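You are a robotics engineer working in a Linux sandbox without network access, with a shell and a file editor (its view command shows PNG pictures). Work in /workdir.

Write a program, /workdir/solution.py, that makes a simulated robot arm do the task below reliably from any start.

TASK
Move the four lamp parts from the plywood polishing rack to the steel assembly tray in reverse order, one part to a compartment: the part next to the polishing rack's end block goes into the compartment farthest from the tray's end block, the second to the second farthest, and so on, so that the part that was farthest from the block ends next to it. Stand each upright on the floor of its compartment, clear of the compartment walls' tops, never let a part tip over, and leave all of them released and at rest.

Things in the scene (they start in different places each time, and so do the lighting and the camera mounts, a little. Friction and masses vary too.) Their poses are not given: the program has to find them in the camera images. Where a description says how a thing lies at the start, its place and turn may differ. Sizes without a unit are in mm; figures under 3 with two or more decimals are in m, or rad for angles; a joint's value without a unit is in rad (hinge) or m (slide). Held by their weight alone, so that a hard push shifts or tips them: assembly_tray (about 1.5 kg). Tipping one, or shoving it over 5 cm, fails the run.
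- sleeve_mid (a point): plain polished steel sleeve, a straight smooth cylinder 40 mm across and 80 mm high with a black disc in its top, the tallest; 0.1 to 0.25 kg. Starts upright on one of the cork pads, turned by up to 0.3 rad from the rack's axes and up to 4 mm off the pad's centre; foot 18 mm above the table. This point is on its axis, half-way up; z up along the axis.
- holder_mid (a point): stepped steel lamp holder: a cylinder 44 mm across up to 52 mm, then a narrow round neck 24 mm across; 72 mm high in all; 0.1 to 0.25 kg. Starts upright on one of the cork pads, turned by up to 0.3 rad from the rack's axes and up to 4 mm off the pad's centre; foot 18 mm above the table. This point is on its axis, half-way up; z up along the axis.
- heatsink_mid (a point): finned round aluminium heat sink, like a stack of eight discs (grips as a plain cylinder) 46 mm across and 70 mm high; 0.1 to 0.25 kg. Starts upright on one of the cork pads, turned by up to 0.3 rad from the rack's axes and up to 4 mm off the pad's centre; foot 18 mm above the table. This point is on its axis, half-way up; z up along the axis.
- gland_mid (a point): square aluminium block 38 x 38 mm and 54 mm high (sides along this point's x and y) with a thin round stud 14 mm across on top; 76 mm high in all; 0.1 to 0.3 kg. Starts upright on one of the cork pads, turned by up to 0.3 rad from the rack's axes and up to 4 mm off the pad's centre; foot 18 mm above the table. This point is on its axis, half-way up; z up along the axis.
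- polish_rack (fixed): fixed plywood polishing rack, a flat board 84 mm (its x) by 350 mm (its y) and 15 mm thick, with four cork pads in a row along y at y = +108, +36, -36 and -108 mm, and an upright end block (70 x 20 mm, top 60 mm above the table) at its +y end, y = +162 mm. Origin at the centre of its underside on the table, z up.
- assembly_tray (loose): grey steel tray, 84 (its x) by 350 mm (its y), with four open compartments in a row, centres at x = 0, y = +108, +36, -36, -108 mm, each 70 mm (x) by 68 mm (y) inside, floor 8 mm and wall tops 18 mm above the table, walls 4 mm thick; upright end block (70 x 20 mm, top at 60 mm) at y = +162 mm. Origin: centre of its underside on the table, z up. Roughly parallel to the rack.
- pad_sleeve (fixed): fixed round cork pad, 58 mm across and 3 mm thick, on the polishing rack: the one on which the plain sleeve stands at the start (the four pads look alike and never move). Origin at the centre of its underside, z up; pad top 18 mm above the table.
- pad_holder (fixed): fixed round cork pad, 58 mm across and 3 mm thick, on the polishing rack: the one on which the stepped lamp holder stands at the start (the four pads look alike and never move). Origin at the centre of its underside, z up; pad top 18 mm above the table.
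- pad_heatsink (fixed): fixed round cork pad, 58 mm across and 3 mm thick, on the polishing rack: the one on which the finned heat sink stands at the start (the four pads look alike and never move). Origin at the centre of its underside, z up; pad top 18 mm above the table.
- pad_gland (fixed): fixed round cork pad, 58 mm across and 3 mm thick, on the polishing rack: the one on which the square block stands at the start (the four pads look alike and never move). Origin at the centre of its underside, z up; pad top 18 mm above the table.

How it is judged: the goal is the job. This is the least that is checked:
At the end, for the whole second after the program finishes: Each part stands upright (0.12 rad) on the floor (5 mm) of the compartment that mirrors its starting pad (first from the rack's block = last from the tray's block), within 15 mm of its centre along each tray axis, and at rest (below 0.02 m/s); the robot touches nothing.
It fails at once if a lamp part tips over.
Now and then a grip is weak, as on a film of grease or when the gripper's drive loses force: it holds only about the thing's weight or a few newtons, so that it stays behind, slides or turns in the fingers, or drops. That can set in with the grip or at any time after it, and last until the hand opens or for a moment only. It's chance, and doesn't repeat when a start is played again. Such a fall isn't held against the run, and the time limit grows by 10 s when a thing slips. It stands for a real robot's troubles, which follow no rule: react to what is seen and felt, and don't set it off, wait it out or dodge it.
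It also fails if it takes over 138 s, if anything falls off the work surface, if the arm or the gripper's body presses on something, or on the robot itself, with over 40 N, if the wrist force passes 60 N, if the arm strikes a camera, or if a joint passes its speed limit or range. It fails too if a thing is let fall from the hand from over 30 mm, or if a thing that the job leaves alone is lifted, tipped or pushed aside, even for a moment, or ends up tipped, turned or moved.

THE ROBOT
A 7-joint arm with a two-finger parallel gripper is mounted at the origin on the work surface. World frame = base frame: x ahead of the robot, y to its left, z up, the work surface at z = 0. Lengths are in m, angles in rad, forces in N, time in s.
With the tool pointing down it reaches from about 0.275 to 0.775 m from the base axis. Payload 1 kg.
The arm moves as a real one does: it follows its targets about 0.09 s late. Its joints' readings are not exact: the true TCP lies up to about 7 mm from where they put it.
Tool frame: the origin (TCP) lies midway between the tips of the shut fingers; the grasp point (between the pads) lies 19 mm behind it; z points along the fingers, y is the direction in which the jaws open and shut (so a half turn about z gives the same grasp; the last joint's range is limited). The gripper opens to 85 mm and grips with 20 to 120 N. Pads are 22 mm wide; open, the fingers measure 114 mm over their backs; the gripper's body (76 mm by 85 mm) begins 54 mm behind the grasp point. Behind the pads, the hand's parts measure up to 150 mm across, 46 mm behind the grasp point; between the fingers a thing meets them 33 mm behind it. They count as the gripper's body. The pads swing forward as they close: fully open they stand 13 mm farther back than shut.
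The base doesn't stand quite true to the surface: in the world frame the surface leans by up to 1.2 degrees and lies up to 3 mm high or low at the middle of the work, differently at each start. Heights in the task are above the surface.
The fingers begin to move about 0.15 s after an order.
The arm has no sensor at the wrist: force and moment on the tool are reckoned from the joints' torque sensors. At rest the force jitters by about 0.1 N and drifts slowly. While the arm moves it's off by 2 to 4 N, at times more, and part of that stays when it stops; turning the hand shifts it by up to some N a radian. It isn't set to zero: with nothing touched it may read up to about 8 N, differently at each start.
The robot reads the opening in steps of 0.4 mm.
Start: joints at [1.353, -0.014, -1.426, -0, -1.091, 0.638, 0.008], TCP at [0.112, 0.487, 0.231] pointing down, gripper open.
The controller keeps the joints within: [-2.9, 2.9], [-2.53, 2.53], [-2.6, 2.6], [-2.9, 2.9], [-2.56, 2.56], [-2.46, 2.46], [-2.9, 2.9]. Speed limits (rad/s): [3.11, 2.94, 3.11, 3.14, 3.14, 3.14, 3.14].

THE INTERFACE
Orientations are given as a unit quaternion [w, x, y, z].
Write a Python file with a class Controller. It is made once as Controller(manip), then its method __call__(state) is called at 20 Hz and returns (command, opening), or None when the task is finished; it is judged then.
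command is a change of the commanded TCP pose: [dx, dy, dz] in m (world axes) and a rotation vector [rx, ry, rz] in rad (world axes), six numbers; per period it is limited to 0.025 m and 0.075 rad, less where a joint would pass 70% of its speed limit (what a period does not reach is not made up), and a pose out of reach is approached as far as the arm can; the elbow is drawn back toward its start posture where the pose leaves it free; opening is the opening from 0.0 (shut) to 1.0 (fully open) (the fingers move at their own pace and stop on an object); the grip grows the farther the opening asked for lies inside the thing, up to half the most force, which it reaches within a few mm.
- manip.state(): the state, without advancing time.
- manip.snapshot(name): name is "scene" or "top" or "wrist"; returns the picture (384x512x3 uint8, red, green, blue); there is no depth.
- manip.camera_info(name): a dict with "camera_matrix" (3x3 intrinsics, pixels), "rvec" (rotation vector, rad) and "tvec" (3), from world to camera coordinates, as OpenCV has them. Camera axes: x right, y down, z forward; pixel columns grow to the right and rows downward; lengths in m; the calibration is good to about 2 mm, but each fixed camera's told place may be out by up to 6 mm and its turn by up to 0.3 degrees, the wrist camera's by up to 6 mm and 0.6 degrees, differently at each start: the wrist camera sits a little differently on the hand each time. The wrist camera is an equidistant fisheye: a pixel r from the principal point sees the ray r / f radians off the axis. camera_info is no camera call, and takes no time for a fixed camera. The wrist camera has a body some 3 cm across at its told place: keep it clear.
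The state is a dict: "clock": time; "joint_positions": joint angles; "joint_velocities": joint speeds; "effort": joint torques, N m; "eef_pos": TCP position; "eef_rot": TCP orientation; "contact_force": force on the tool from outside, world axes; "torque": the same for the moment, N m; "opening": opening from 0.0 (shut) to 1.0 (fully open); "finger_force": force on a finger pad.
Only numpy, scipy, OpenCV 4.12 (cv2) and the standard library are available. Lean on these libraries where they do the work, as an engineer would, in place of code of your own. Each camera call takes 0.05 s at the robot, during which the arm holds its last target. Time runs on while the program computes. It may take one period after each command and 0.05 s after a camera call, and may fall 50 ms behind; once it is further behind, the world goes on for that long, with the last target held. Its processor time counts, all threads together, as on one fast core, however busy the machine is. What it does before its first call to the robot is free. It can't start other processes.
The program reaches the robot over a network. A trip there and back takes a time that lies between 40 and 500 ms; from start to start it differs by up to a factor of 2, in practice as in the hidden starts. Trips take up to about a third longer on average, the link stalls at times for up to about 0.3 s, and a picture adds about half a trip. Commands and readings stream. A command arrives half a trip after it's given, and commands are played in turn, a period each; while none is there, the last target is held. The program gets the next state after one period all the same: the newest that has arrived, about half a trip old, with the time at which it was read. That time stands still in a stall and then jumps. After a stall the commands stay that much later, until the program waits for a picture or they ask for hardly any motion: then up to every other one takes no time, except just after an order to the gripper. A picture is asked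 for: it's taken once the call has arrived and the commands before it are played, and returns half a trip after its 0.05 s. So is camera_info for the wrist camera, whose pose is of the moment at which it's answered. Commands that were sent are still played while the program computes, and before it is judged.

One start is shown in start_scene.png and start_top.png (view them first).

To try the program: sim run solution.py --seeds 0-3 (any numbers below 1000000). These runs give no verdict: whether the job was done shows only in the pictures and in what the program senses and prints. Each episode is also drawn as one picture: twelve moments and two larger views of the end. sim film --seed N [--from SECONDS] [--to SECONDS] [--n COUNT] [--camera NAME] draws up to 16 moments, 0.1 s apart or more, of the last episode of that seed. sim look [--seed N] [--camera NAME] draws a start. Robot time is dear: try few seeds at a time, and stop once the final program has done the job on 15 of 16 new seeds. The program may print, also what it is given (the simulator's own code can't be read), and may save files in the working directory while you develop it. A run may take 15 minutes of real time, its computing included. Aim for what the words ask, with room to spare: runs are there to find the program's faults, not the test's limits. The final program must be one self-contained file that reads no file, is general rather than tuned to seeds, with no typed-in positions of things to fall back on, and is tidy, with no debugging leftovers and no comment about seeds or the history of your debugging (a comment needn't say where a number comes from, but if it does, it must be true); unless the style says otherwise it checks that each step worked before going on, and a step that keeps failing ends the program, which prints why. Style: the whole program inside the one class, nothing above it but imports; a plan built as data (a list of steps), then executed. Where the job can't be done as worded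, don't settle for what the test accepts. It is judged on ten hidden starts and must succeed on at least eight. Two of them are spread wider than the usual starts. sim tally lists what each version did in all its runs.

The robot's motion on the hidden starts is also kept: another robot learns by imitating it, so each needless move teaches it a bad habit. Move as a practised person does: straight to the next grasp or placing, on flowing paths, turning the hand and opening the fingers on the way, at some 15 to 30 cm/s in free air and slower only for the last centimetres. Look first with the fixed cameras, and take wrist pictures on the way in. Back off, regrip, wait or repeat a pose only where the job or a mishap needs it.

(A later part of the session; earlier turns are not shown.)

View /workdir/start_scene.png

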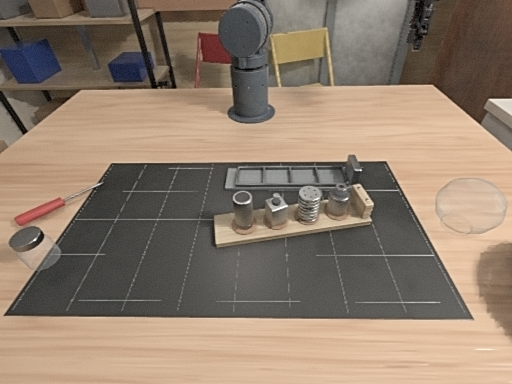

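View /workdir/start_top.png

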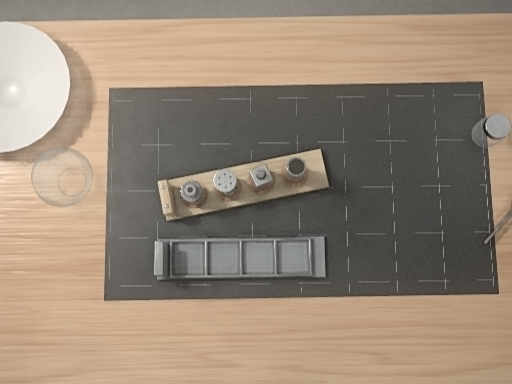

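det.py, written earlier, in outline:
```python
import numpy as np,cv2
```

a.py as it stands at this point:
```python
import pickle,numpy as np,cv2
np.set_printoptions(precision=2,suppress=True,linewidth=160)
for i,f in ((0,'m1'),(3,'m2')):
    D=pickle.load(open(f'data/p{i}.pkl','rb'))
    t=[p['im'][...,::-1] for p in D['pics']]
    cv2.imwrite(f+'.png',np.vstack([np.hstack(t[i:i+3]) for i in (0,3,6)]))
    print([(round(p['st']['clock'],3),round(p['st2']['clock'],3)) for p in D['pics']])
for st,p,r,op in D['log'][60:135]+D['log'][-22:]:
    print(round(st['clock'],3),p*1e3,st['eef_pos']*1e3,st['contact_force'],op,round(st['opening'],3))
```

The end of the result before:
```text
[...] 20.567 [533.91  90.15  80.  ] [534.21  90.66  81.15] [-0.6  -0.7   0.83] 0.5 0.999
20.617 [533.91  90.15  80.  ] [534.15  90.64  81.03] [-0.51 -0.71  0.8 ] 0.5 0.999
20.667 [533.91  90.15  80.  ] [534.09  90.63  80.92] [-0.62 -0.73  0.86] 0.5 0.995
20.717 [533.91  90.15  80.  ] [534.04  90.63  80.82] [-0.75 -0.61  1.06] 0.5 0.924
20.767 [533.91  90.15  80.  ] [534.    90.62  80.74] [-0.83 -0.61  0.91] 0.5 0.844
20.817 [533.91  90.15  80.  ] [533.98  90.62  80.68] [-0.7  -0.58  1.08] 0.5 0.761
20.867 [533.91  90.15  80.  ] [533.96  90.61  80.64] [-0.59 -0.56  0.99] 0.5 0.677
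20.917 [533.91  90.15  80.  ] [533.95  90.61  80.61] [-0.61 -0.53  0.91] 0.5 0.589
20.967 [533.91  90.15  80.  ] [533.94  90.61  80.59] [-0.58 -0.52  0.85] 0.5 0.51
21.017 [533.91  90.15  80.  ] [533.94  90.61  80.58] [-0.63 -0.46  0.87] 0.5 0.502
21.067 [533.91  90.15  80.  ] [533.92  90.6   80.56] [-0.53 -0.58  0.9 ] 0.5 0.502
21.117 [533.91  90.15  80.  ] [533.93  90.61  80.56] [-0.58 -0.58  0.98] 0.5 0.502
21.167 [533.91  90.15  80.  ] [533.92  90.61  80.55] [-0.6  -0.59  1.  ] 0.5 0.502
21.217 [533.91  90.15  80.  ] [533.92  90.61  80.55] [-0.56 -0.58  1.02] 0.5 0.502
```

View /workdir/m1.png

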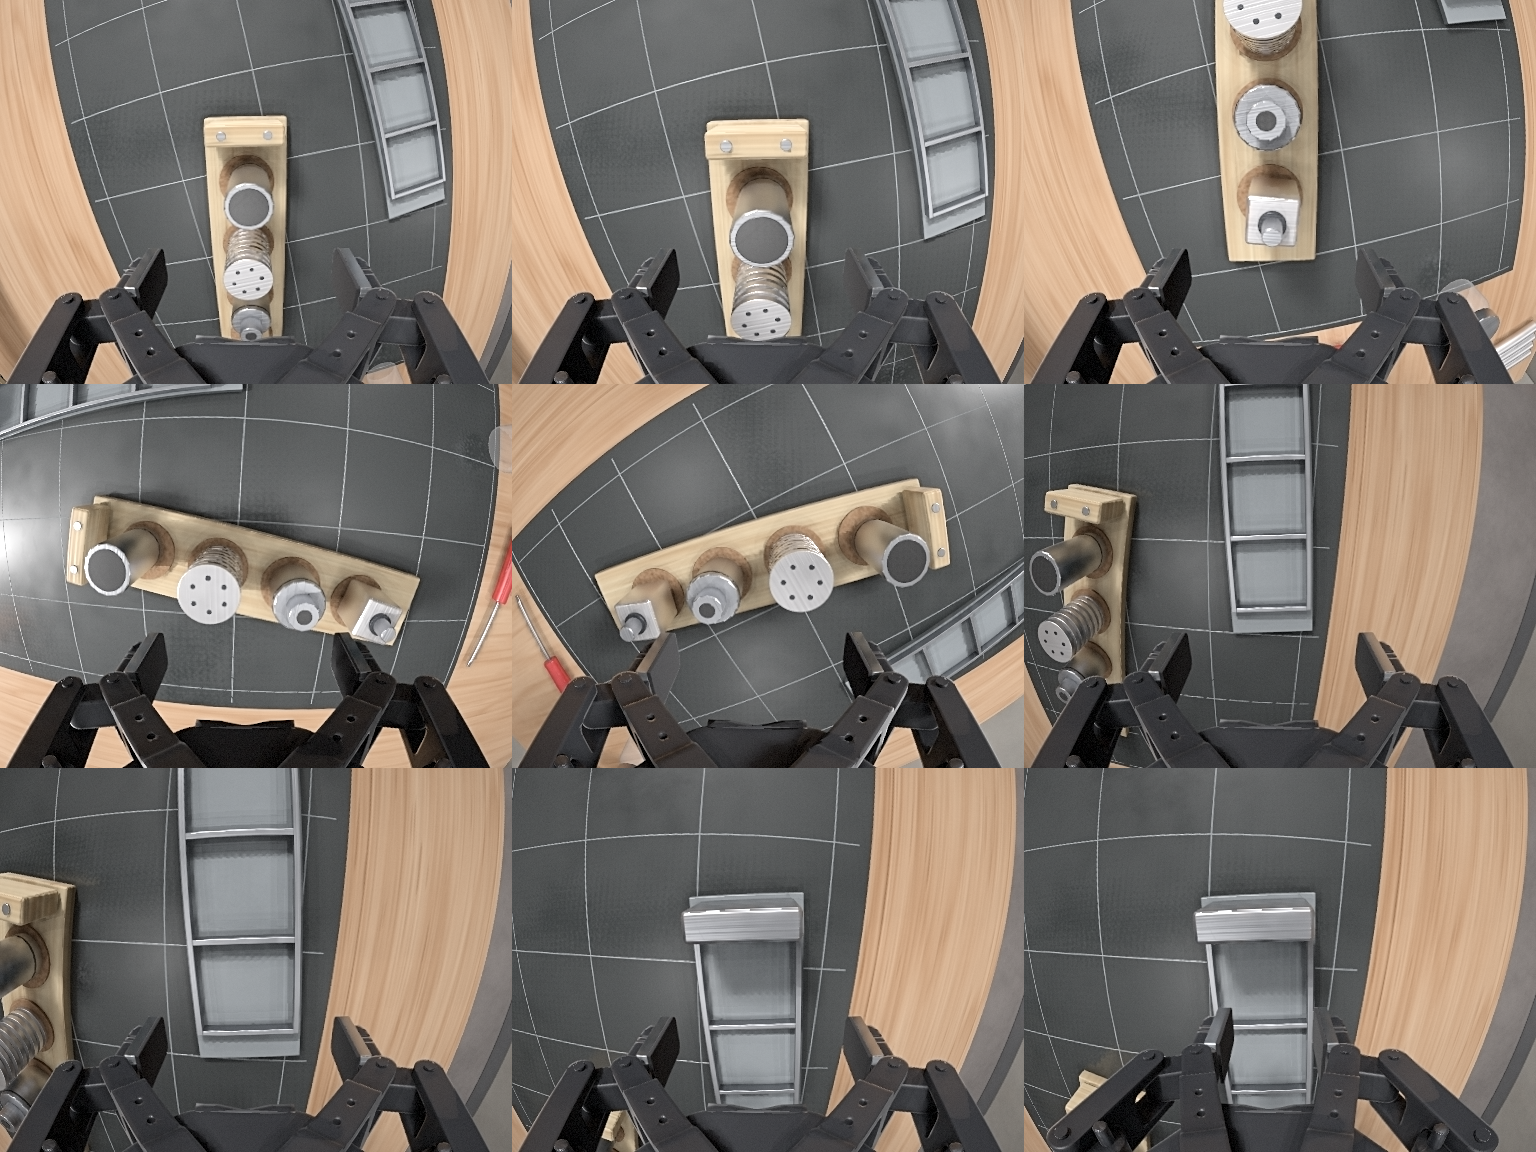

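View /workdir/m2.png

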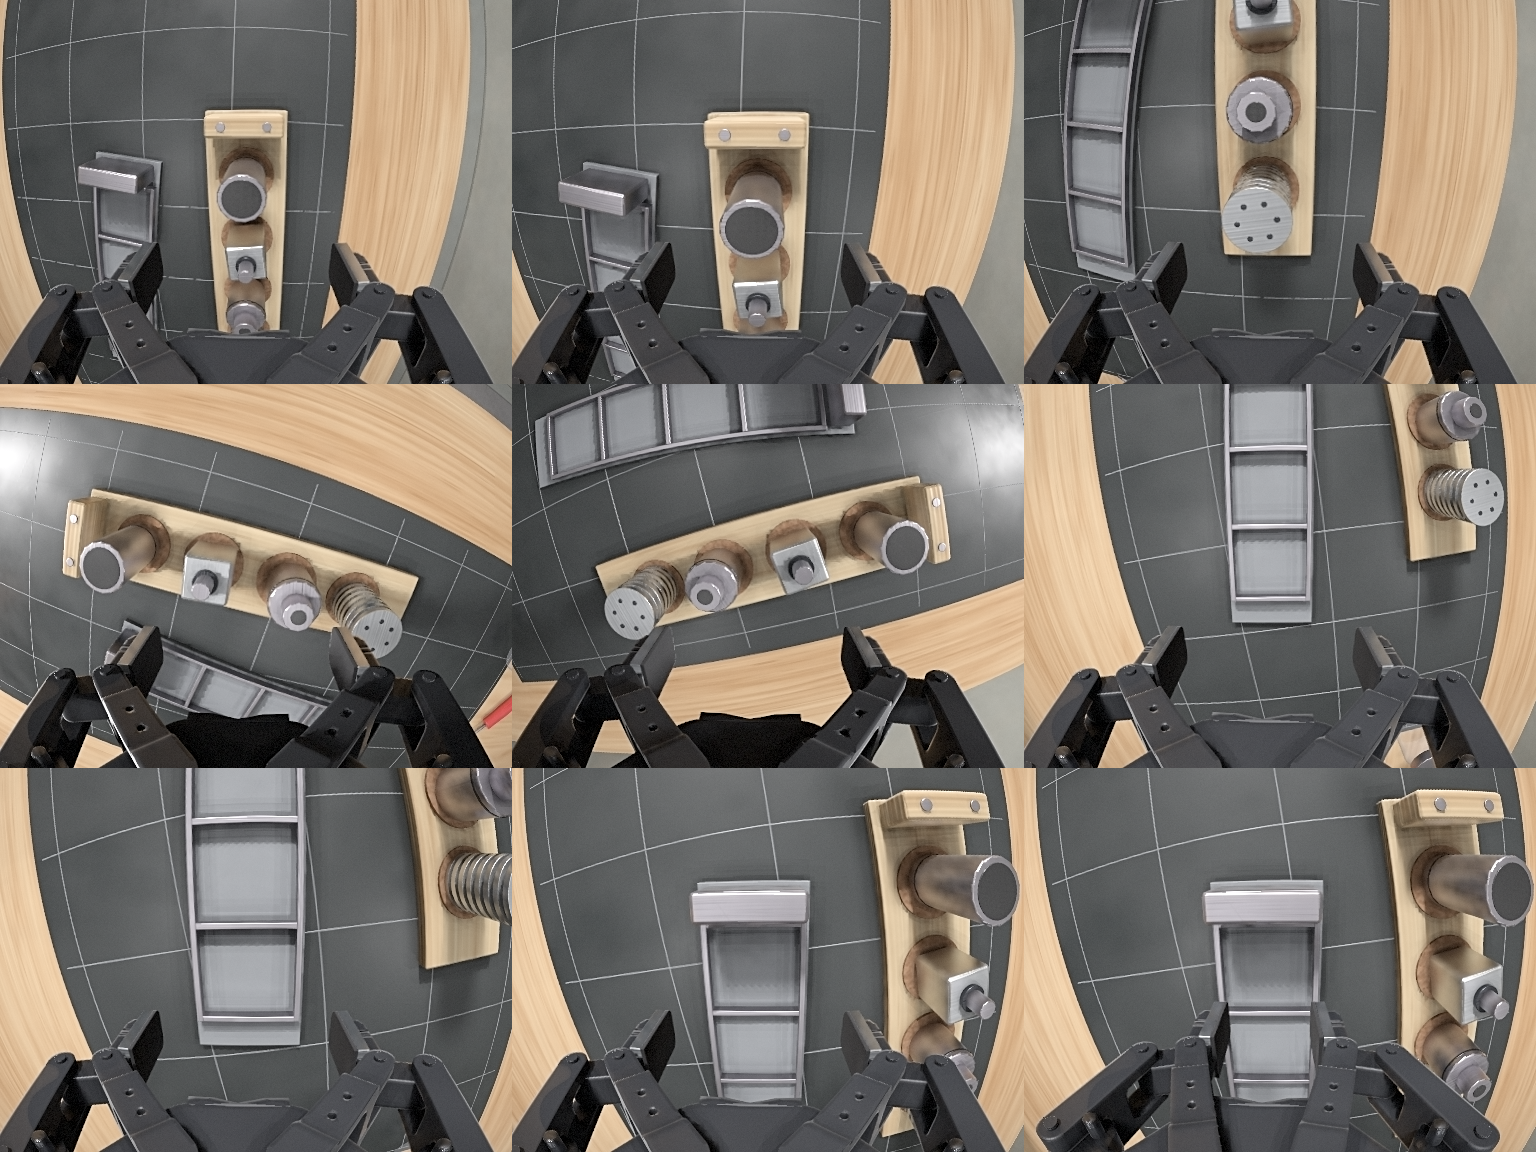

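```bash
cd /workdir; cat > vis.py <<'E'
import numpy as np,cv2,itertools
from types import SimpleNamespace as NS
from scipy.spatial.transform import Rotation
from scipy.optimize import linear_sum_assignment
class V:
    SLOTS=(.108,.036,-.036,-.108)
    @staticmethod
    def frame(pos=(0,0,0),rotvec=(0,0,0)):
        T=np.eye(4);T[:3,:3]=cv2.Rodrigues(np.array(rotvec,float))[0];T[:3,3]=pos;return T
    @staticmethod
    def apply(T,P): return np.asarray(P)@T[:3,:3].T+T[:3,3]
    @staticmethod
    def line(a,b,step=.005):
        a,b=np.array(a,float),np.array(b,float);L=np.linalg.norm(b-a);n=max(3,round(L/step))
        u=(np.arange(n)[:,None]+1)/(n+1)
        return np.c_[a+u*(b-a),np.tile((b-a)/L,(n,1))]
    def rect(s,hx,hy,z,y=0.,step=.005):
        c=[(hx,y+hy,z),(-hx,y+hy,z),(-hx,y-hy,z),(hx,y-hy,z)]
        return np.vstack([s.line(c[i-1],c[i],step) for i in range(4)])
    @staticmethod
    def circle(r,z,n=36):
        a=np.arange(n)*2*np.pi/n
        return np.c_[r*np.cos(a),r*np.sin(a),np.full(n,z),-np.sin(a),np.cos(a),np.zeros(n)]
    def __init__(s):
        block=s.rect(.035,.01,.06,.162)
        s.models={'rack':np.vstack([s.rect(.042,.175,.015),block]),
         'tray':np.vstack([s.rect(.042,.175,.008),s.rect(.039,.146,.018),block]+[s.rect(.035,.034,.018,y) for y in s.SLOTS]),
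         'sleeve':np.vstack([s.circle(.02,.08),s.circle(.0165,.08)]),
         'holder':np.vstack([s.circle(.022,.052),s.circle(.012,.072,24),s.circle(.006,.072,12)]),
         'heatsink':s.circle(.023,.07,48),
         'gland':np.vstack([s.rect(.019,.019,.054,step=.003),s.circle(.007,.076,12)])}
    def view(s,img,info,fisheye=False):
        return NS(image=cv2.GaussianBlur(np.sqrt(img.astype(np.float32)),(0,0),.8),K=np.array(info['camera_matrix']),T=s.frame(info['tvec'],info['rvec']),fisheye=fisheye,mask=np.zeros(img.shape[:2],np.uint8))
    def project(s,v,P):
        c=s.apply(v.T,P)
        if v.fisheye:
            r=np.hypot(c[:,0],c[:,1])+1e-12;k=np.arctan2(r,c[:,2])/r
        else: k=1/c[:,2]
        return c[:,:2]*k[:,None]*v.K[[0,1],[0,1]]+v.K[:2,2]
    def profiles(s,views,edges,pose,reach):
        """edge strength along the normal; jacobian"""
        P=s.apply(pose,edges[:,:3]);tang=edges[:,3:]@pose[:3,:3].T;e=1e-4
        out=[]
        for v in views:
            uv=s.project(v,P)
            D=np.stack([s.project(v,P+e*a)-uv for a in np.eye(3)],2)/e
            d=np.einsum('nij,nj->ni',D,tang);n=np.c_[-d[:,1],d[:,0]]/(np.linalg.norm(d,axis=1)[:,None]+1e-9)
            g=np.einsum('ni,nij->nj',n,D)
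            J=np.c_[g,np.cross(P-pose[:3,3],g)]
            h,w=v.mask.shape;px=np.rint(uv).astype(int)
            ok=(px>3).all(1)&(px[:,0]<w-4)&(px[:,1]<h-4)
            ok[ok]=v.mask[px[ok,1],px[ok,0]]==0
            if not ok.any(): continue
            k=np.arange(-2*reach-1,2*reach+2)/2
            m=(uv[ok,None]+k[:,None]*n[ok,None]).astype(np.float32)
            p=cv2.remap(v.image,m,None,cv2.INTER_LINEAR,borderMode=cv2.BORDER_REPLICATE)
            out.append((np.linalg.norm(p[:,2:]-p[:,:-2],axis=2),J[ok]))
        if not out: return np.zeros((0,4*reach+1)),np.zeros((0,6))
        return np.vstack([o[0] for o in out]),np.vstack([o[1] for o in out])
    def moved(s,pose,d):
        T=s.frame(rotvec=d[3:])@pose;T[:3,3]=pose[:3,3]+d[:3];return T
    def search(s,views,edges,pose,spans,steps):
        axes=[np.arange(-round(a/b),round(a/b)+1)*b for a,b in zip(spans,steps)]
        grid=np.stack(np.meshgrid(*axes),-1).reshape(-1,6)
        reach=30
        G,J=s.profiles(views,edges,pose,reach)
        if len(G)<10: return pose,0.
        G=(G/(G+.8)).astype(np.float32)
        G=cv2.GaussianBlur(G,(7,1),1.)
        idx=np.clip((2*(grid@J.T)+2*reach+.5).astype(int),0,4*reach)
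        sc=G[np.arange(len(G)),idx].mean(1)
        k=sc.argmax()
        return s.moved(pose,grid[k]),sc[k]
    def refine(s,views,edges,pose,sigma,widths=(2.,1.5,1.,.8)):
        total=np.zeros(6);prior=np.diag(1/np.maximum(sigma,1e-7)**2)
        q=0
        for w in widths:
            G,J=s.profiles(views,edges,pose,4)
            if len(G)<10: return pose,0.
            off=np.arange(-8,9)/2
            peak=np.zeros(G.shape,bool);peak[:,1:-1]=(G[:,1:-1]>=G[:,:-2])&(G[:,1:-1]>G[:,2:])
            W=peak*G/(G+.8)*np.exp(-.5*(off/w)**2)
            k=np.clip(W.argmax(1),1,15);i=np.arange(len(G));wt=W[i,k]
            a,b,c=G[i,k-1],G[i,k],G[i,k+1]
            r=off[k]+.25*np.clip((a-c)/np.minimum(a-2*b+c,-1e-6),-1,1)
            A=J.T*wt/1.5**2
            d=np.linalg.solve(A@J+prior,A@r-prior@total)
            total+=d;pose=s.moved(pose,d)
        return pose,wt.mean()
    def hide(s,v,P):
        cv2.fillConvexPoly(v.mask,cv2.convexHull(np.int32(np.clip(s.project(v,P),-2000,2000))),1)
    def draw(s,im,v,edges,pose,k,col=(0,0,255)):
        for u in s.project(v,s.apply(pose,edges[:,:3])):
            cv2.circle(im,tuple(np.int32(((u+.5)*k-.5)*4)),4,col,-1,cv2.LINE_AA,2)
E
cat > a.py <<'E'
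import pickle,time
from vis import *
from det import find_boards
np.set_printoptions(precision=3,suppress=True,linewidth=170)
s=V();T=[]
kinds=['sleeve','holder','heatsink','gland']
for i in range(12):
    d=pickle.load(open(f'data/f{i}.pkl','rb'));b=find_boards(d['top'],d['top_info'])
    t0=time.process_time()
    top=s.view(d['top'],d['top_info']);sc=s.view(d['scene'],d['scene_info'])
    im=cv2.resize(d['top'][...,::-1],None,fx=2,fy=2,interpolation=cv2.INTER_CUBIC)
    P={}
    for n,(_,p,_) in zip(('rack','tray'),b):
        pose=s.frame([p[0],p[1],0],[0,0,p[2]]);M=s.models[n]
        pose,q0=s.search([top],M[::2],pose,[.006,.018,0,0,0,.04],[.0015,.0015,1,1,1,.01])
        pose,q=s.refine([top],M,pose,np.array([.005,.005,.003,.005,.005,.02]))
        P[n]=pose;s.draw(im,top,M,pose,2)
        print(i,n,pose[:3,3]*1e3,round(q0,2),round(q,2),end=' ')
    t1=time.process_time()
    S=np.zeros((4,4));F={}
    for a,y in enumerate(s.SLOTS):
        for b,k in enumerate(kinds):
            best=(None,-1)
            for yaw in (np.arange(-.4,.41,.2) if k=='gland' else [0]):
                r=s.search([top],s.models[k],P['rack']@s.frame([0,y,.018],[0,0,yaw]),[.006,.006,0,0,0,0],[.001,.001,1,1,1,1])
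                if r[1]>best[1]:best=r
            F[a,b],S[a,b]=s.refine([top],s.models[k],best[0],np.array([.003,.003,0,0,0,.2]))
    r,c=linear_sum_assignment(-S)
    tot=sorted([S[range(4),p].sum() for p in itertools.permutations(range(4))])
    print([kinds[j] for j in c],S[r,c],round(tot[-1]-tot[-2],2),round(t1-t0,3),round(time.process_time()-t1,3))
    for a,b in zip(r,c): s.draw(im,top,s.models[kinds[b]],F[a,b],2,(0,255,0))
    u=np.int32(s.project(top,((P['rack']+P['tray'])/2)[None,:3,3])[0]*2)
    T.append(cv2.getRectSubPix(im,(520,340),tuple(map(float,u))))
cv2.imwrite('m1.png',np.vstack([np.hstack(T[i:i+3]) for i in (0,3,6,9)]))
E
OPENBLAS_NUM_THREADS=1 python3 a.py
```

View /workdir/m1.png

```text
0 rack [ 512.868 -116.165    1.091] 0.79 0.75 0 tray [718.345  82.817   2.588] 0.57 0.57 ['sleeve', 'heatsink', 'holder', 'gland'] [0.432 0.596 0.537 0.441] 0.22 0.029 0.041
1 rack [561.82   36.294  -0.666] 0.79 0.77 1 tray [380.142 207.975  -0.263] 0.67 0.61 ['holder', 'sleeve', 'gland', 'heatsink'] [0.438 0.386 0.499 0.432] 0.13 0.031 0.042
2 rack [ 491.473 -131.075    0.591] 0.8 0.74 2 tray [651.127  75.919   2.847] 0.56 0.56 ['heatsink', 'sleeve', 'gland', 'holder'] [0.536 0.414 0.508 0.538] 0.13 0.023 0.042
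3 rack [681.18   33.889   3.039] 0.77 0.71 3 tray [518.476 -17.055   0.404] 0.64 0.6 ['sleeve', 'gland', 'holder', 'heatsink'] [0.523 0.404 0.565 0.477] 0.15 0.026 0.041
4 rack [579.256  99.03    0.61 ] 0.74 0.7 4 tray [671.555 -87.923  -0.418] 0.6 0.6 ['gland', 'heatsink', 'holder', 'sleeve'] [0.531 0.544 0.542 0.483] 0.26 0.024 0.041
5 rack [567.637  11.402  -0.556] 0.76 0.71 5 tray [426.86   39.113  -3.328] 0.64 0.58 ['heatsink', 'gland', 'holder', 'sleeve'] [0.564 0.498 0.5   0.412] 0.25 0.024 0.04
6 rack [464.381 -32.914   2.685] 0.76 0.71 6 tray [653.111  25.07    2.004] 0.61 0.58 ['sleeve', 'holder', 'gland', 'heatsink'] [0.582 0.488 0.536 0.607] 0.24 0.028 0.041
7 rack [628.452 111.408   2.418] 0.71 0.66 7 tray [438.037  -9.734  -1.388] 0.64 0.6 ['holder', 'gland', 'sleeve', 'heatsink'] [0.484 0.422 0.49  0.563] 0.16 0.026 0.046
8 rack [474.886 189.999   1.561] 0.75 0.74 8 tray [ 707.624 -123.661    1.744] 0.65 0.64 ['sleeve', 'holder', 'heatsink', 'gland'] [0.617 0.557 0.637 0.583] 0.33 0.024 0.041
9 rack [682.891 107.907   1.582] 0.77 0.7 9 tray [437.246  13.417   0.992] 0.67 0.61 ['sleeve', 'heatsink', 'gland', 'holder'] [0.539 0.58  0.573 0.521] 0.28 0.027 0.04
10 rack [550.103  33.627   1.465] 0.76 0.71 10 tray [714.656 -65.581  -2.821] 0.63 0.63 ['gland', 'holder', 'sleeve', 'heatsink'] [0.473 0.483 0.451 0.554] 0.15 0.025 0.041
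11 rack [532.038  -7.362   1.555] 0.77 0.76 11 tray [688.787  12.977  -0.201] 0.64 0.63 ['gland', 'sleeve', 'heatsink', 'holder'] [0.541 0.462 0.512 0.567] 0.23 0.027 0.044
```

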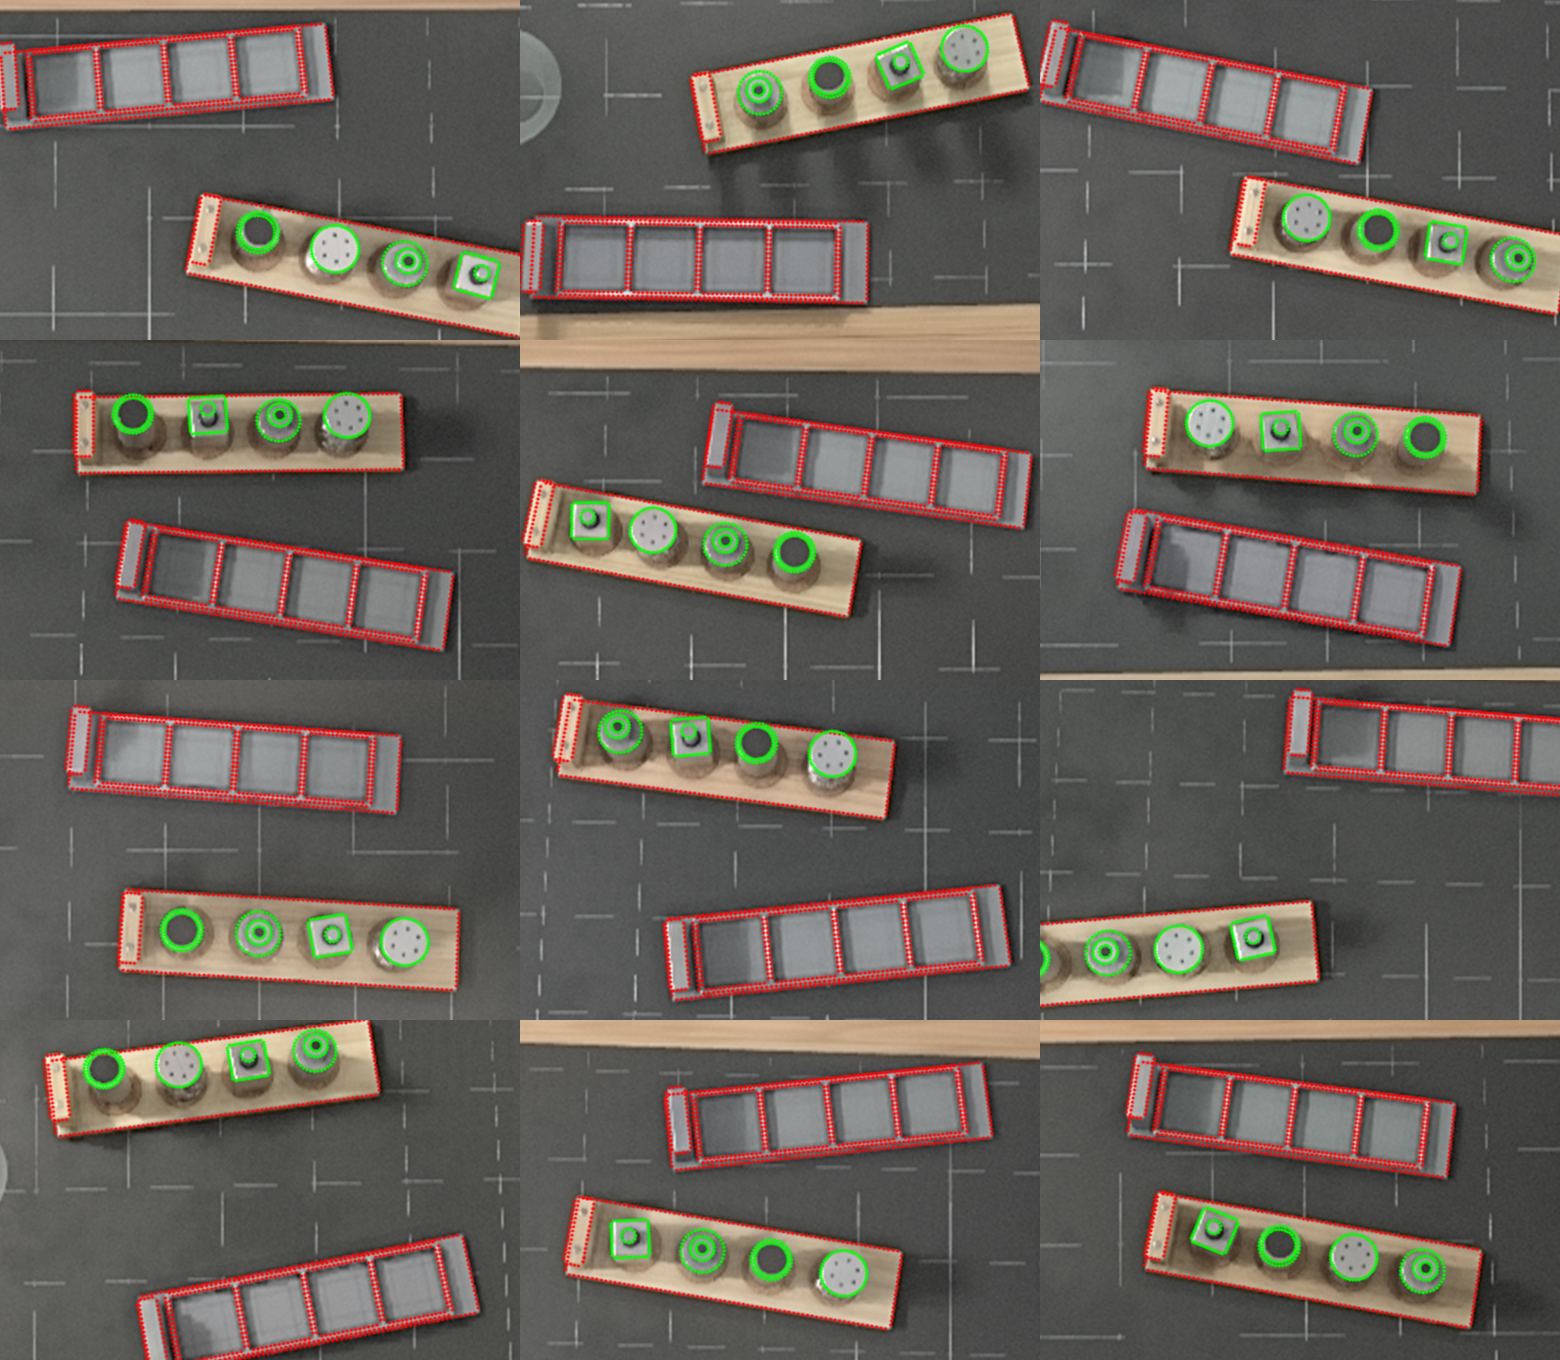

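```bash
cd /workdir; cat > b.py <<'E'
import pickle,time
from vis import *
from det import find_boards
np.set_printoptions(precision=2,suppress=True,linewidth=170)
s=V()
def hand(st):
    T=np.eye(4);T[:3,:3]=Rotation.from_quat(st['eef_rot'],scalar_first=True).as_matrix();T[:3,3]=st['eef_pos'];return T
def mount(d,draw=None,Y=.0425,Z=-.013):
    v=s.view(d['wrist'],d['wrist_info'],True);v.T=v.T@hand(d['state'])
    c=np.linalg.inv(v.T)[:3,3]
    M=np.vstack([np.vstack([s.line((-.009,k*Y,Z),(.009,k*Y,Z),.001),s.line((-.011,k*Y,Z-.002),(-.011,k*Y,Z-.024),.001),s.line((.011,k*Y,Z),(.011,k*(Y+.006),Z),.001)]) for k in(-1,1)])
    M[:,:3]-=c
    pose,q0=s.search([v],M,s.frame(c),[.009,.009,.009,0,0,0],[.0007,.0007,.001,1,1,1])
    pose,q=s.refine([v],M,pose,np.array([.005,.005,.005,.004,.004,.004]))
    if draw is not None:
        im=cv2.resize(d['wrist'][...,::-1],None,fx=4,fy=4,interpolation=cv2.INTER_CUBIC);s.draw(im,v,M,pose,4);draw.append(im[880:1280,480:1500])
    return v.T@pose@s.frame(-c),(pose[:3,3]-c)*1e3,Rotation.from_matrix(pose[:3,:3]).as_rotvec()*57.3,q
if __name__=='__main__':
    T=[];A=[]
    for i in range(12):
        d=pickle.load(open(f'data/f{i}.pkl','rb'));r=mount(d,T);print(i,*r[1:]);A.append(r[1])
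    print(np.mean(A,0),np.std(A,0))
    cv2.imwrite('m1.png',np.vstack([np.hstack(T[i:i+2]) for i in (0,2,4,6)]))
    for i in (0,3):
        D=pickle.load(open(f'data/p{i}.pkl','rb'));d=D['d'];Tm=mount(d)[0];b=find_boards(d['top'],d['top_info'])
        top=s.view(d['top'],d['top_info']);P={};T=[]
        for n,(_,p,_) in zip(('rack','tray'),b):
            pose=s.frame([p[0],p[1],0],[0,0,p[2]]);M=s.models[n]
            pose,q0=s.search([top],M[::2],pose,[.006,.018,0,0,0,.04],[.0015,.0015,1,1,1,.01])
            P[n],q=s.refine([top],M,pose,np.array([.005,.005,.003,.005,.005,.02]));print(n,P[n][:3,3]*1e3)
        for j,p in enumerate(D['pics']):
            v=s.view(p['im'],p['info'],True);v.T=Tm@np.linalg.inv(hand(p['st']))
            v.mask[240:,:170]=1;v.mask[240:,325:]=1;v.mask[325:]=1
            n='rack' if j<5 else 'tray';M=s.models[n];t0=time.process_time()
            pose,q0=s.search([v],M[::2],P[n],[.015,.015,.012,0,0,0],[.0015,.0015,.003,1,1,1])
            pose,q=s.refine([v],M,pose,np.array([.01,.01,.01,.015,.015,.015]),(3,2,1.5,1,1))
            y=[.108,.108,-.108,0,0,-.108,-.108,.108,.108][j]
            print(j,n,pose[:3,3]*1e3,'local',s.apply(pose,[0,y,0])*1e3,Rotation.from_matrix(pose[:3,:3]).as_rotvec()*57.3,round(q,2),round(time.process_time()-t0,3))
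            im=cv2.resize(p['im'][...,::-1],None,fx=2,fy=2,interpolation=cv2.INTER_CUBIC);s.draw(im,v,M,pose,2);T.append(im[:700,300:700])
        cv2.imwrite(f'w{i}.png',np.vstack([np.hstack([T[k] for k in ks]) for ks in((0,1,2,3),(4,5,6,7))]))
E
OPENBLAS_NUM_THREADS=1 python3 b.py
```

View /workdir/m1.png

View /workdir/w0.png

```text
0 [-4.08  1.88 -3.88] [ 0.11 -0.   -0.1 ] 0.7088819678766668
1 [-3.28 -4.04 -2.94] [ 0.04 -0.   -0.04] 0.7115066703371487
2 [-5.36  0.67 -1.15] [-0.11  0.    0.12] 0.6947716446599047
3 [-0.54  0.21 -4.46] [ 0.03  0.   -0.04] 0.7302614426541206
4 [-0.2   0.1   2.89] [ 0.05  0.01 -0.06] 0.6469788677245326
5 [3.15 1.25 0.67] [-0.07  0.01  0.07] 0.6952498188653885
6 [-1.07  1.75 -6.24] [ 0.05  0.   -0.05] 0.7043130174577271
7 [-1.07 -1.69 -3.29] [ 0.02 -0.   -0.03] 0.7319168296561536
8 [-2.3  -2.34 -2.98] [-0.12  0.    0.14] 0.7044743299258802
9 [-1.15  2.32 -3.3 ] [-0.02  0.    0.03] 0.6737465577248405
10 [-4.45 -3.67  0.77] [ 0.06 -0.   -0.05] 0.7314295278099106
11 [-5.75  1.57 -0.01] [-0.09 -0.    0.09] 0.7027706385204356
[-2.17 -0.17 -2.  ] [2.44 2.13 2.52]
rack [ 512.87 -116.17    1.09]
tray [718.35  82.82   2.59]
0 rack [ 506.07 -119.84   -5.76] local [526.26 -13.75  -5.21] [  0.33   0.47 -10.77] 0.7 0.006
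1 rack [ 506.41 -119.82   -5.93] local [526.59 -13.72  -6.3 ] [ -0.13   0.76 -10.77] 0.68 0.005
2 rack [ 504.33 -118.96   -7.52] local [ 484.22 -225.07   -8.07] [  0.29  -0.   -10.73] 0.8 0.005
3 rack [ 506.67 -117.13   -4.27] local [ 506.67 -117.13   -4.27] [  0.67   0.42 -10.79] 0.52 0.006
4 rack [ 506.47 -118.97   -4.16] local [ 506.47 -118.97   -4.16] [  0.32  -0.08 -10.66] 0.59 0.006
5 tray [709.69  79.24  -5.25] local [720.18 -28.25  -6.01] [0.39 0.26 5.58] 0.65 0.01
6 tray [709.74  79.56  -5.53] local [720.35 -27.91  -6.25] [0.36 0.43 5.64] 0.68 0.01
7 tray [711.19  79.18  -3.95] local [700.83 186.68  -4.66] [-0.43  0.96  5.5 ] 0.57 0.01
8 tray [711.22  78.98  -4.36] local [700.92 186.49  -4.68] [-0.21  0.96  5.47] 0.5 0.009
rack [681.18  33.89   3.04]
tray [518.48 -17.05   0.4 ]
0 rack [678.81  33.6   -8.54] local [674.74 141.52  -9.2 ] [-0.35 -0.21  2.16] 0.73 0.005
1 rack [679.07  34.01  -8.36] local [675.   141.92  -9.56] [-0.63 -0.35  2.17] 0.69 0.005
2 rack [677.23  33.31 -10.41] local [681.31 -74.61 -10.22] [-0.1  -0.23  2.16] 0.81 0.004
3 rack [677.22  35.82  -8.  ] local [677.22  35.82  -8.  ] [-0.28 -0.56  2.32] 0.63 0.006
4 rack [679.69  34.82  -8.9 ] local [679.69  34.82  -8.9 ] [-0.64 -0.5   2.01] 0.64 0.006
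5 tray [513.68 -15.87 -10.29] local [ 499.59 -122.95  -10.35] [ 0.01 -0.41 -7.5 ] 0.65 0.01
6 tray [513.43 -19.94 -10.3 ] local [ 499.35 -127.02  -10.37] [ 0.02 -0.23 -7.49] 0.64 0.009
7 tray [515.21 -16.62  -9.7 ] local [529.45  90.44  -8.81] [ 0.46 -0.24 -7.58] 0.59 0.009
8 tray [515.08 -16.48  -9.83] local [529.48  90.56  -9.42] [ 0.2  -0.33 -7.66] 0.53 0.009
```

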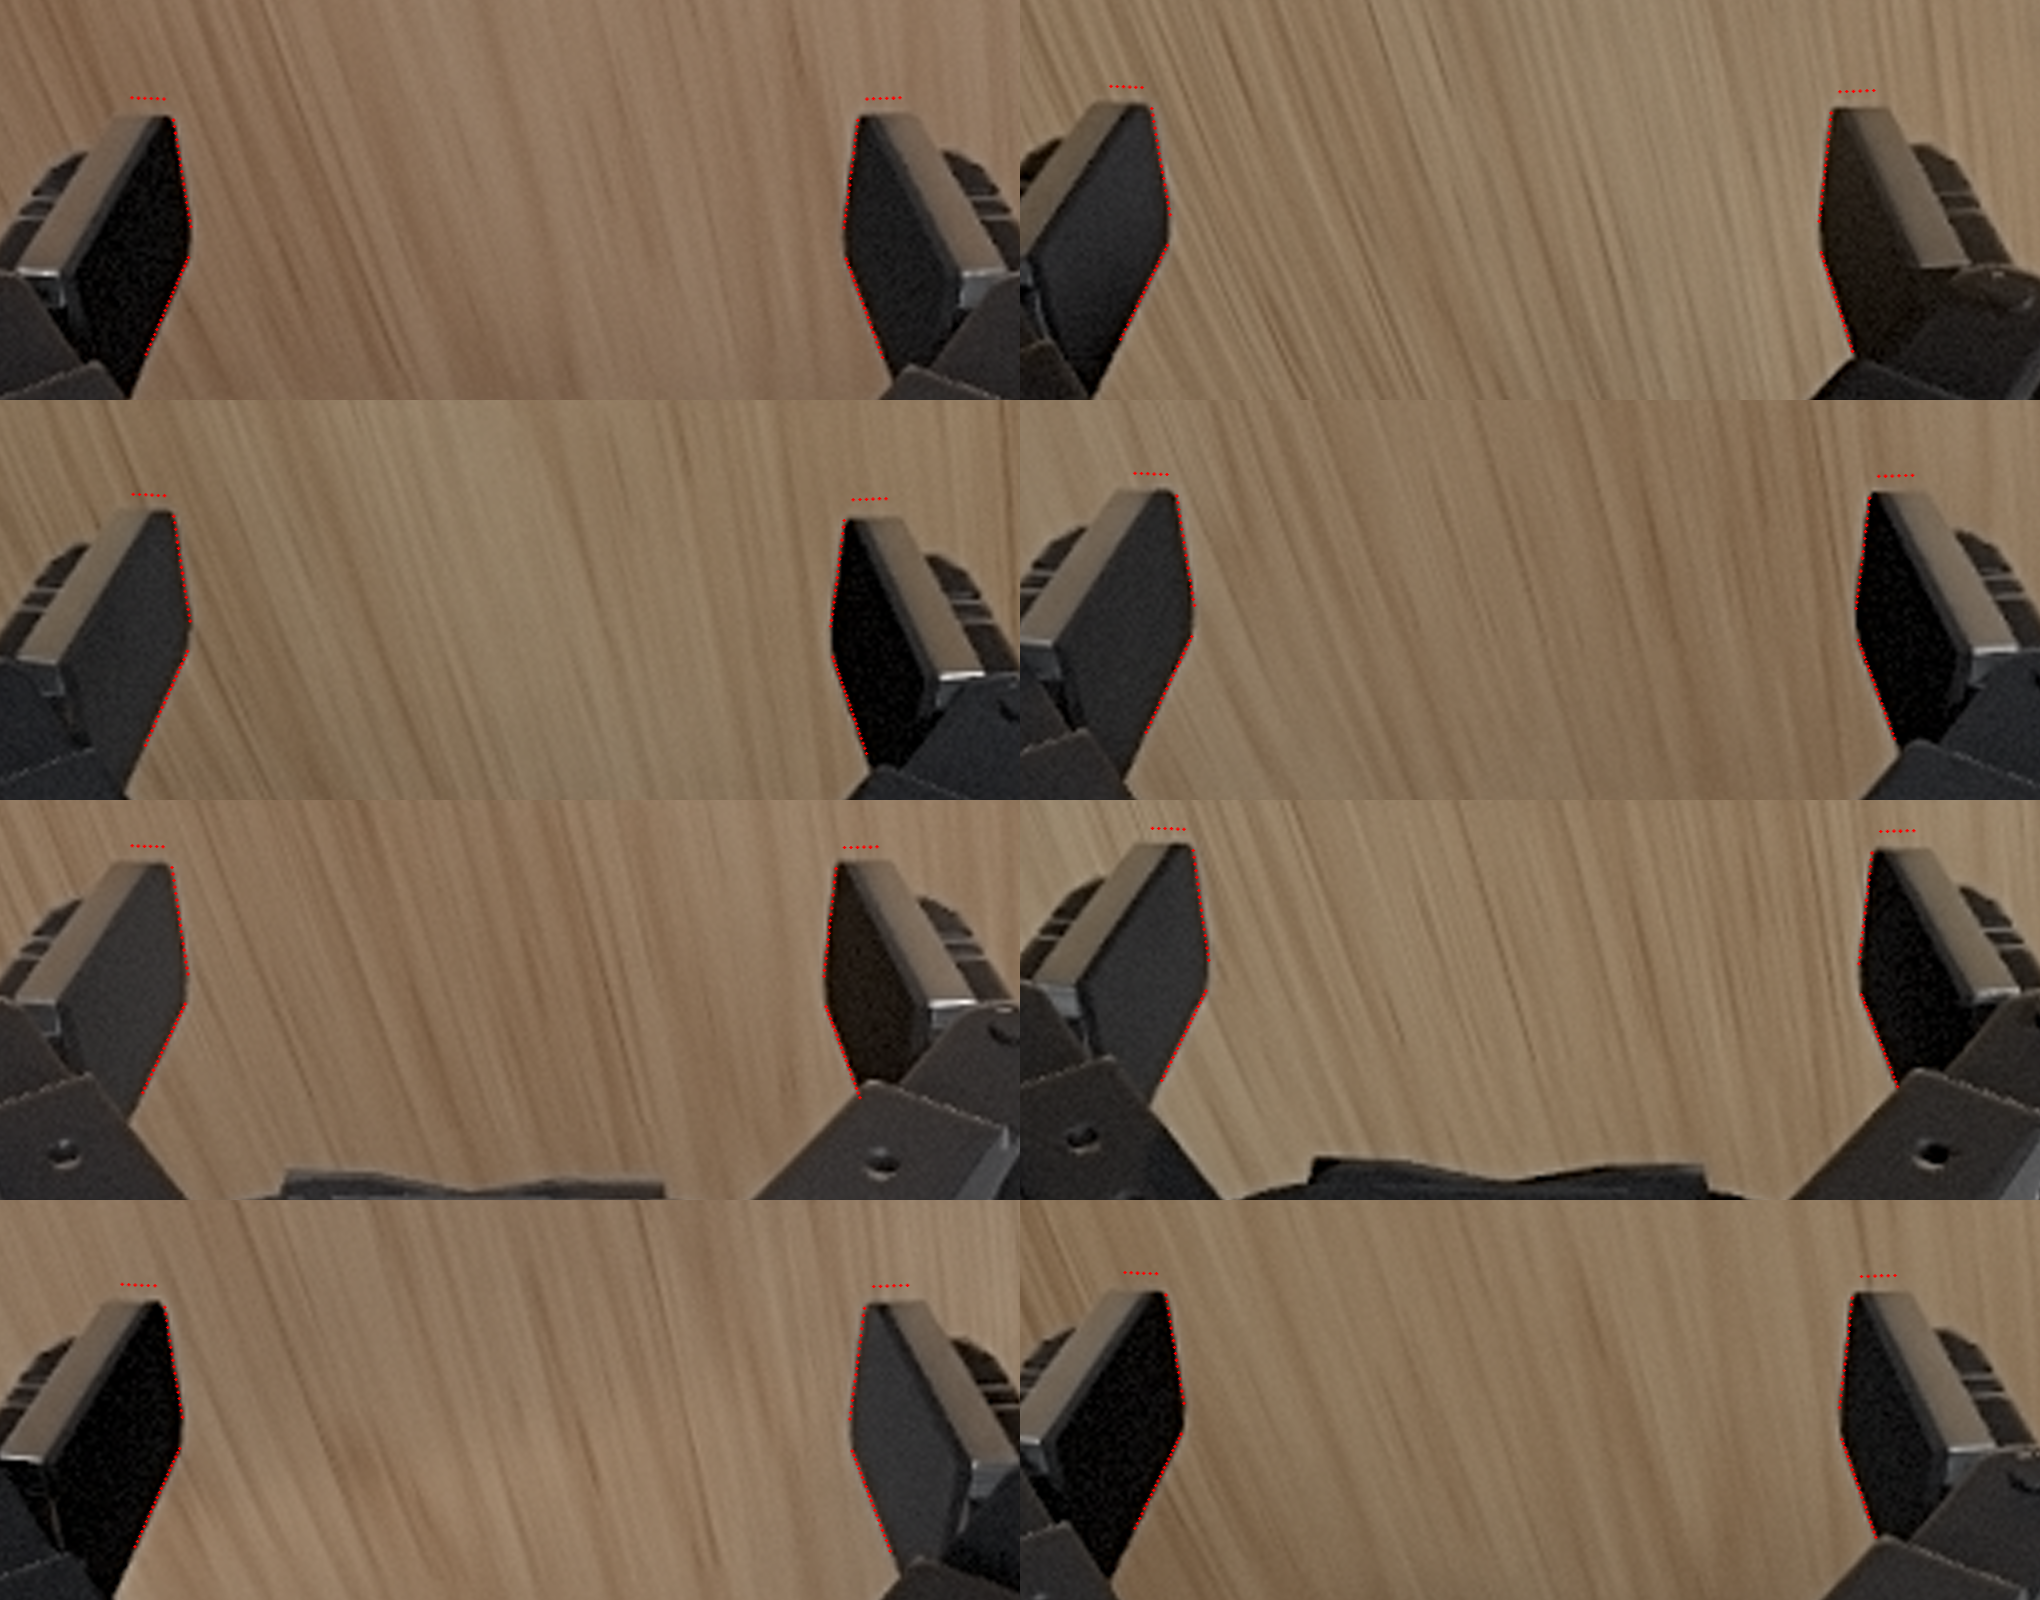

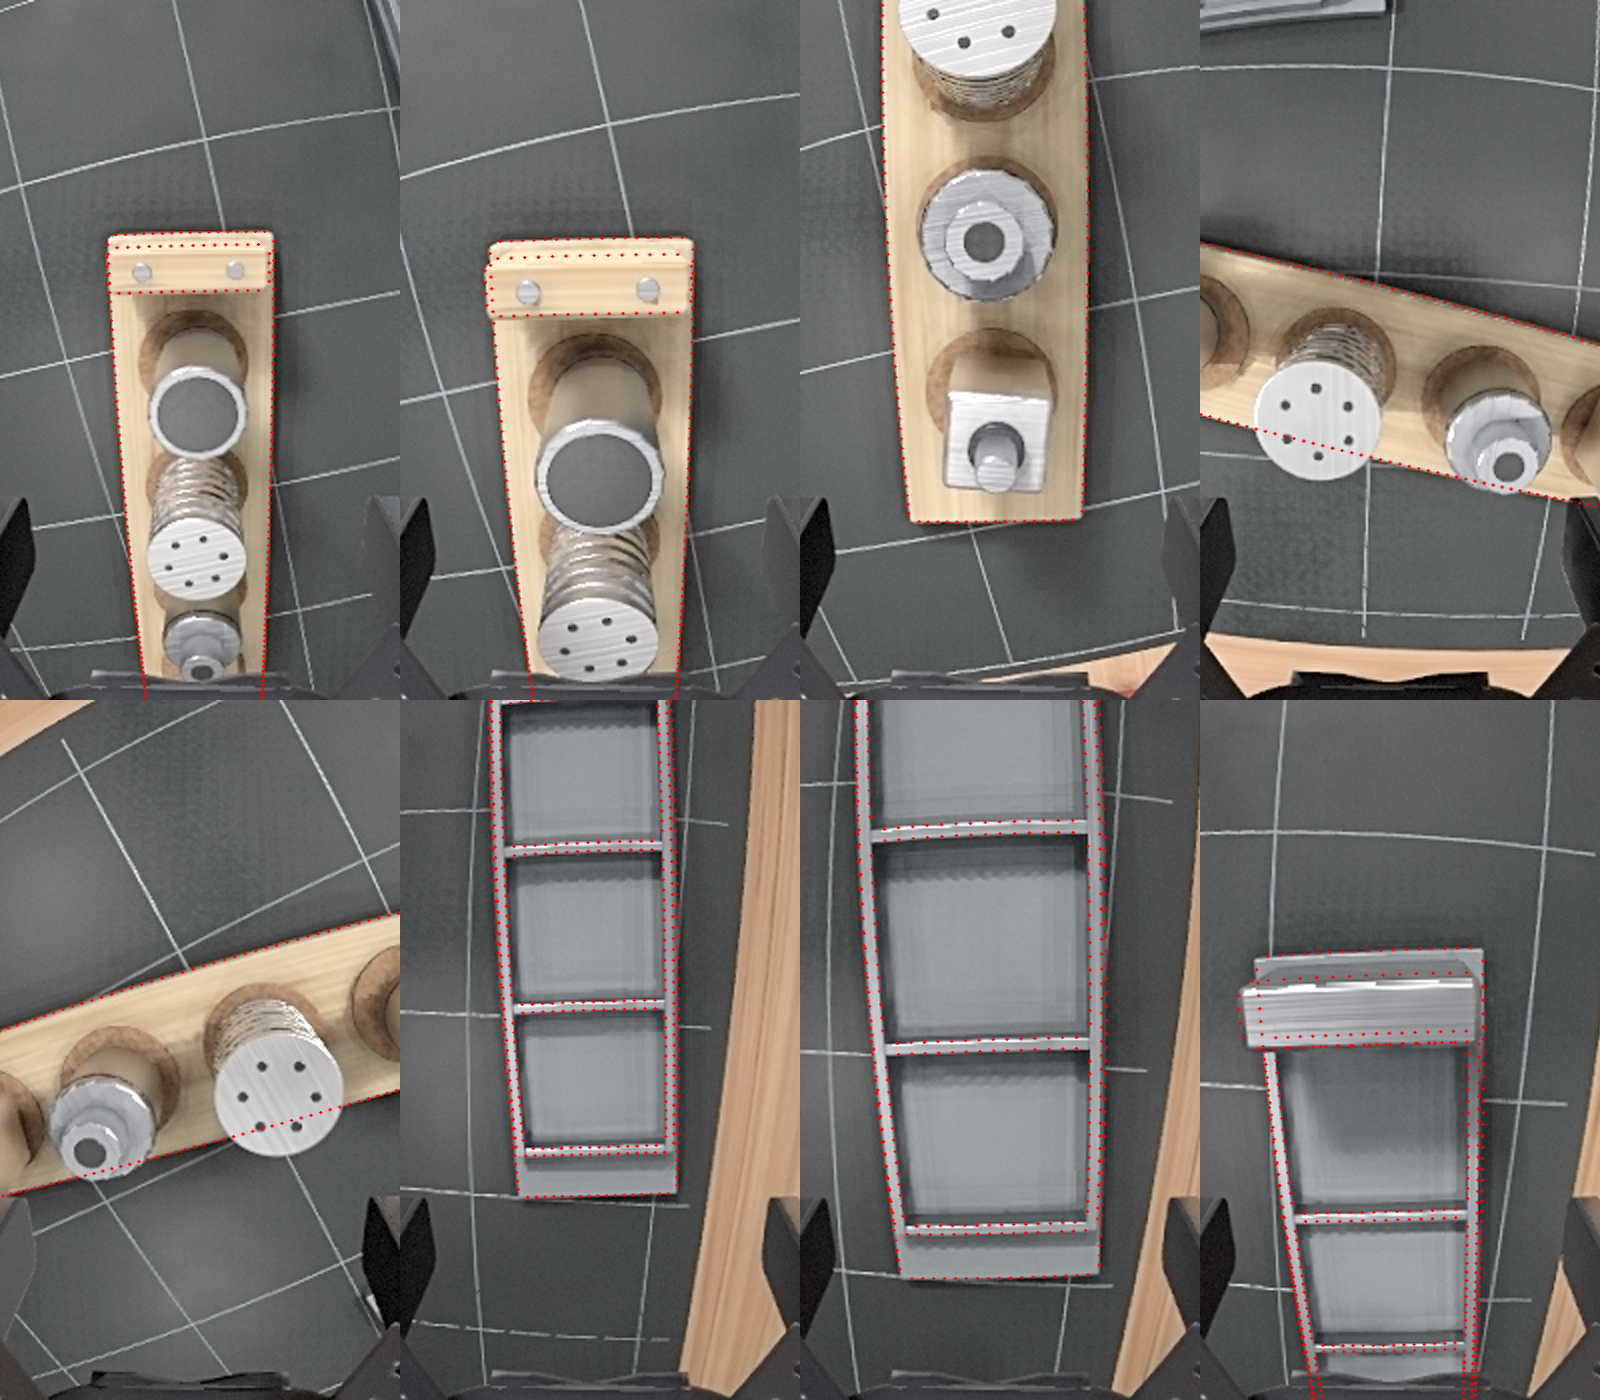

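```bash
cd /workdir; sed -i 's/,s.line((.011,k\*Y,Z),(.011,k\*(Y+.006),Z),.001)//; s/s.line((-.009,k\*Y,Z),(.009,k\*Y,Z),.001)/s.line((-.008,k*Y,Z),(.008,k*Y,Z),.001)/; s/Z-.002/Z-.003/' b.py; cat > c.py <<'E'
from b import *
for Y,Z in ((.0425,-.013),(.043,-.013),(.0425,-.015),(.0425,-.011),(.043,-.016),(.0427,-.017)):
    A=[mount(pickle.load(open(f'data/f{i}.pkl','rb')),None,Y,Z) for i in range(12)]
    print(Y,Z,np.mean([a[1] for a in A],0),np.std([a[1] for a in A],0),np.mean([a[3] for a in A]))
print(np.array([a[1] for a in A]))
E
python3 c.py
```

```text
0.0425 -0.013 [-2.16 -0.16 -1.91] [2.44 2.13 2.52] 0.8097539538218097
0.043 -0.013 [-3.2  -0.24 -0.4 ] [2.47 2.15 2.56] 0.809115996720481
0.0425 -0.015 [-2.17 -0.16  0.09] [2.44 2.13 2.52] 0.8100222198543928
0.0425 -0.011 [-2.16 -0.16 -3.91] [2.44 2.13 2.53] 0.8101359321359803
0.043 -0.016 [-3.2  -0.24  2.6 ] [2.47 2.15 2.55] 0.8076039765574627
0.0427 -0.017 [-2.58 -0.19  2.7 ] [2.46 2.14 2.53] 0.8097662012413531
[[-4.5   1.86  0.81]
 [-3.67 -4.09  1.76]
 [-5.78  0.65  3.53]
 [-0.94  0.19  0.19]
 [-0.59  0.08  7.62]
 [ 2.78  1.24  5.42]
 [-1.48  1.73 -1.55]
 [-1.49 -1.72  1.39]
 [-2.72 -2.39  1.71]
 [-1.55  2.3   1.4 ]
 [-4.88 -3.72  5.41]
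 [-6.19  1.56  4.68]]
```

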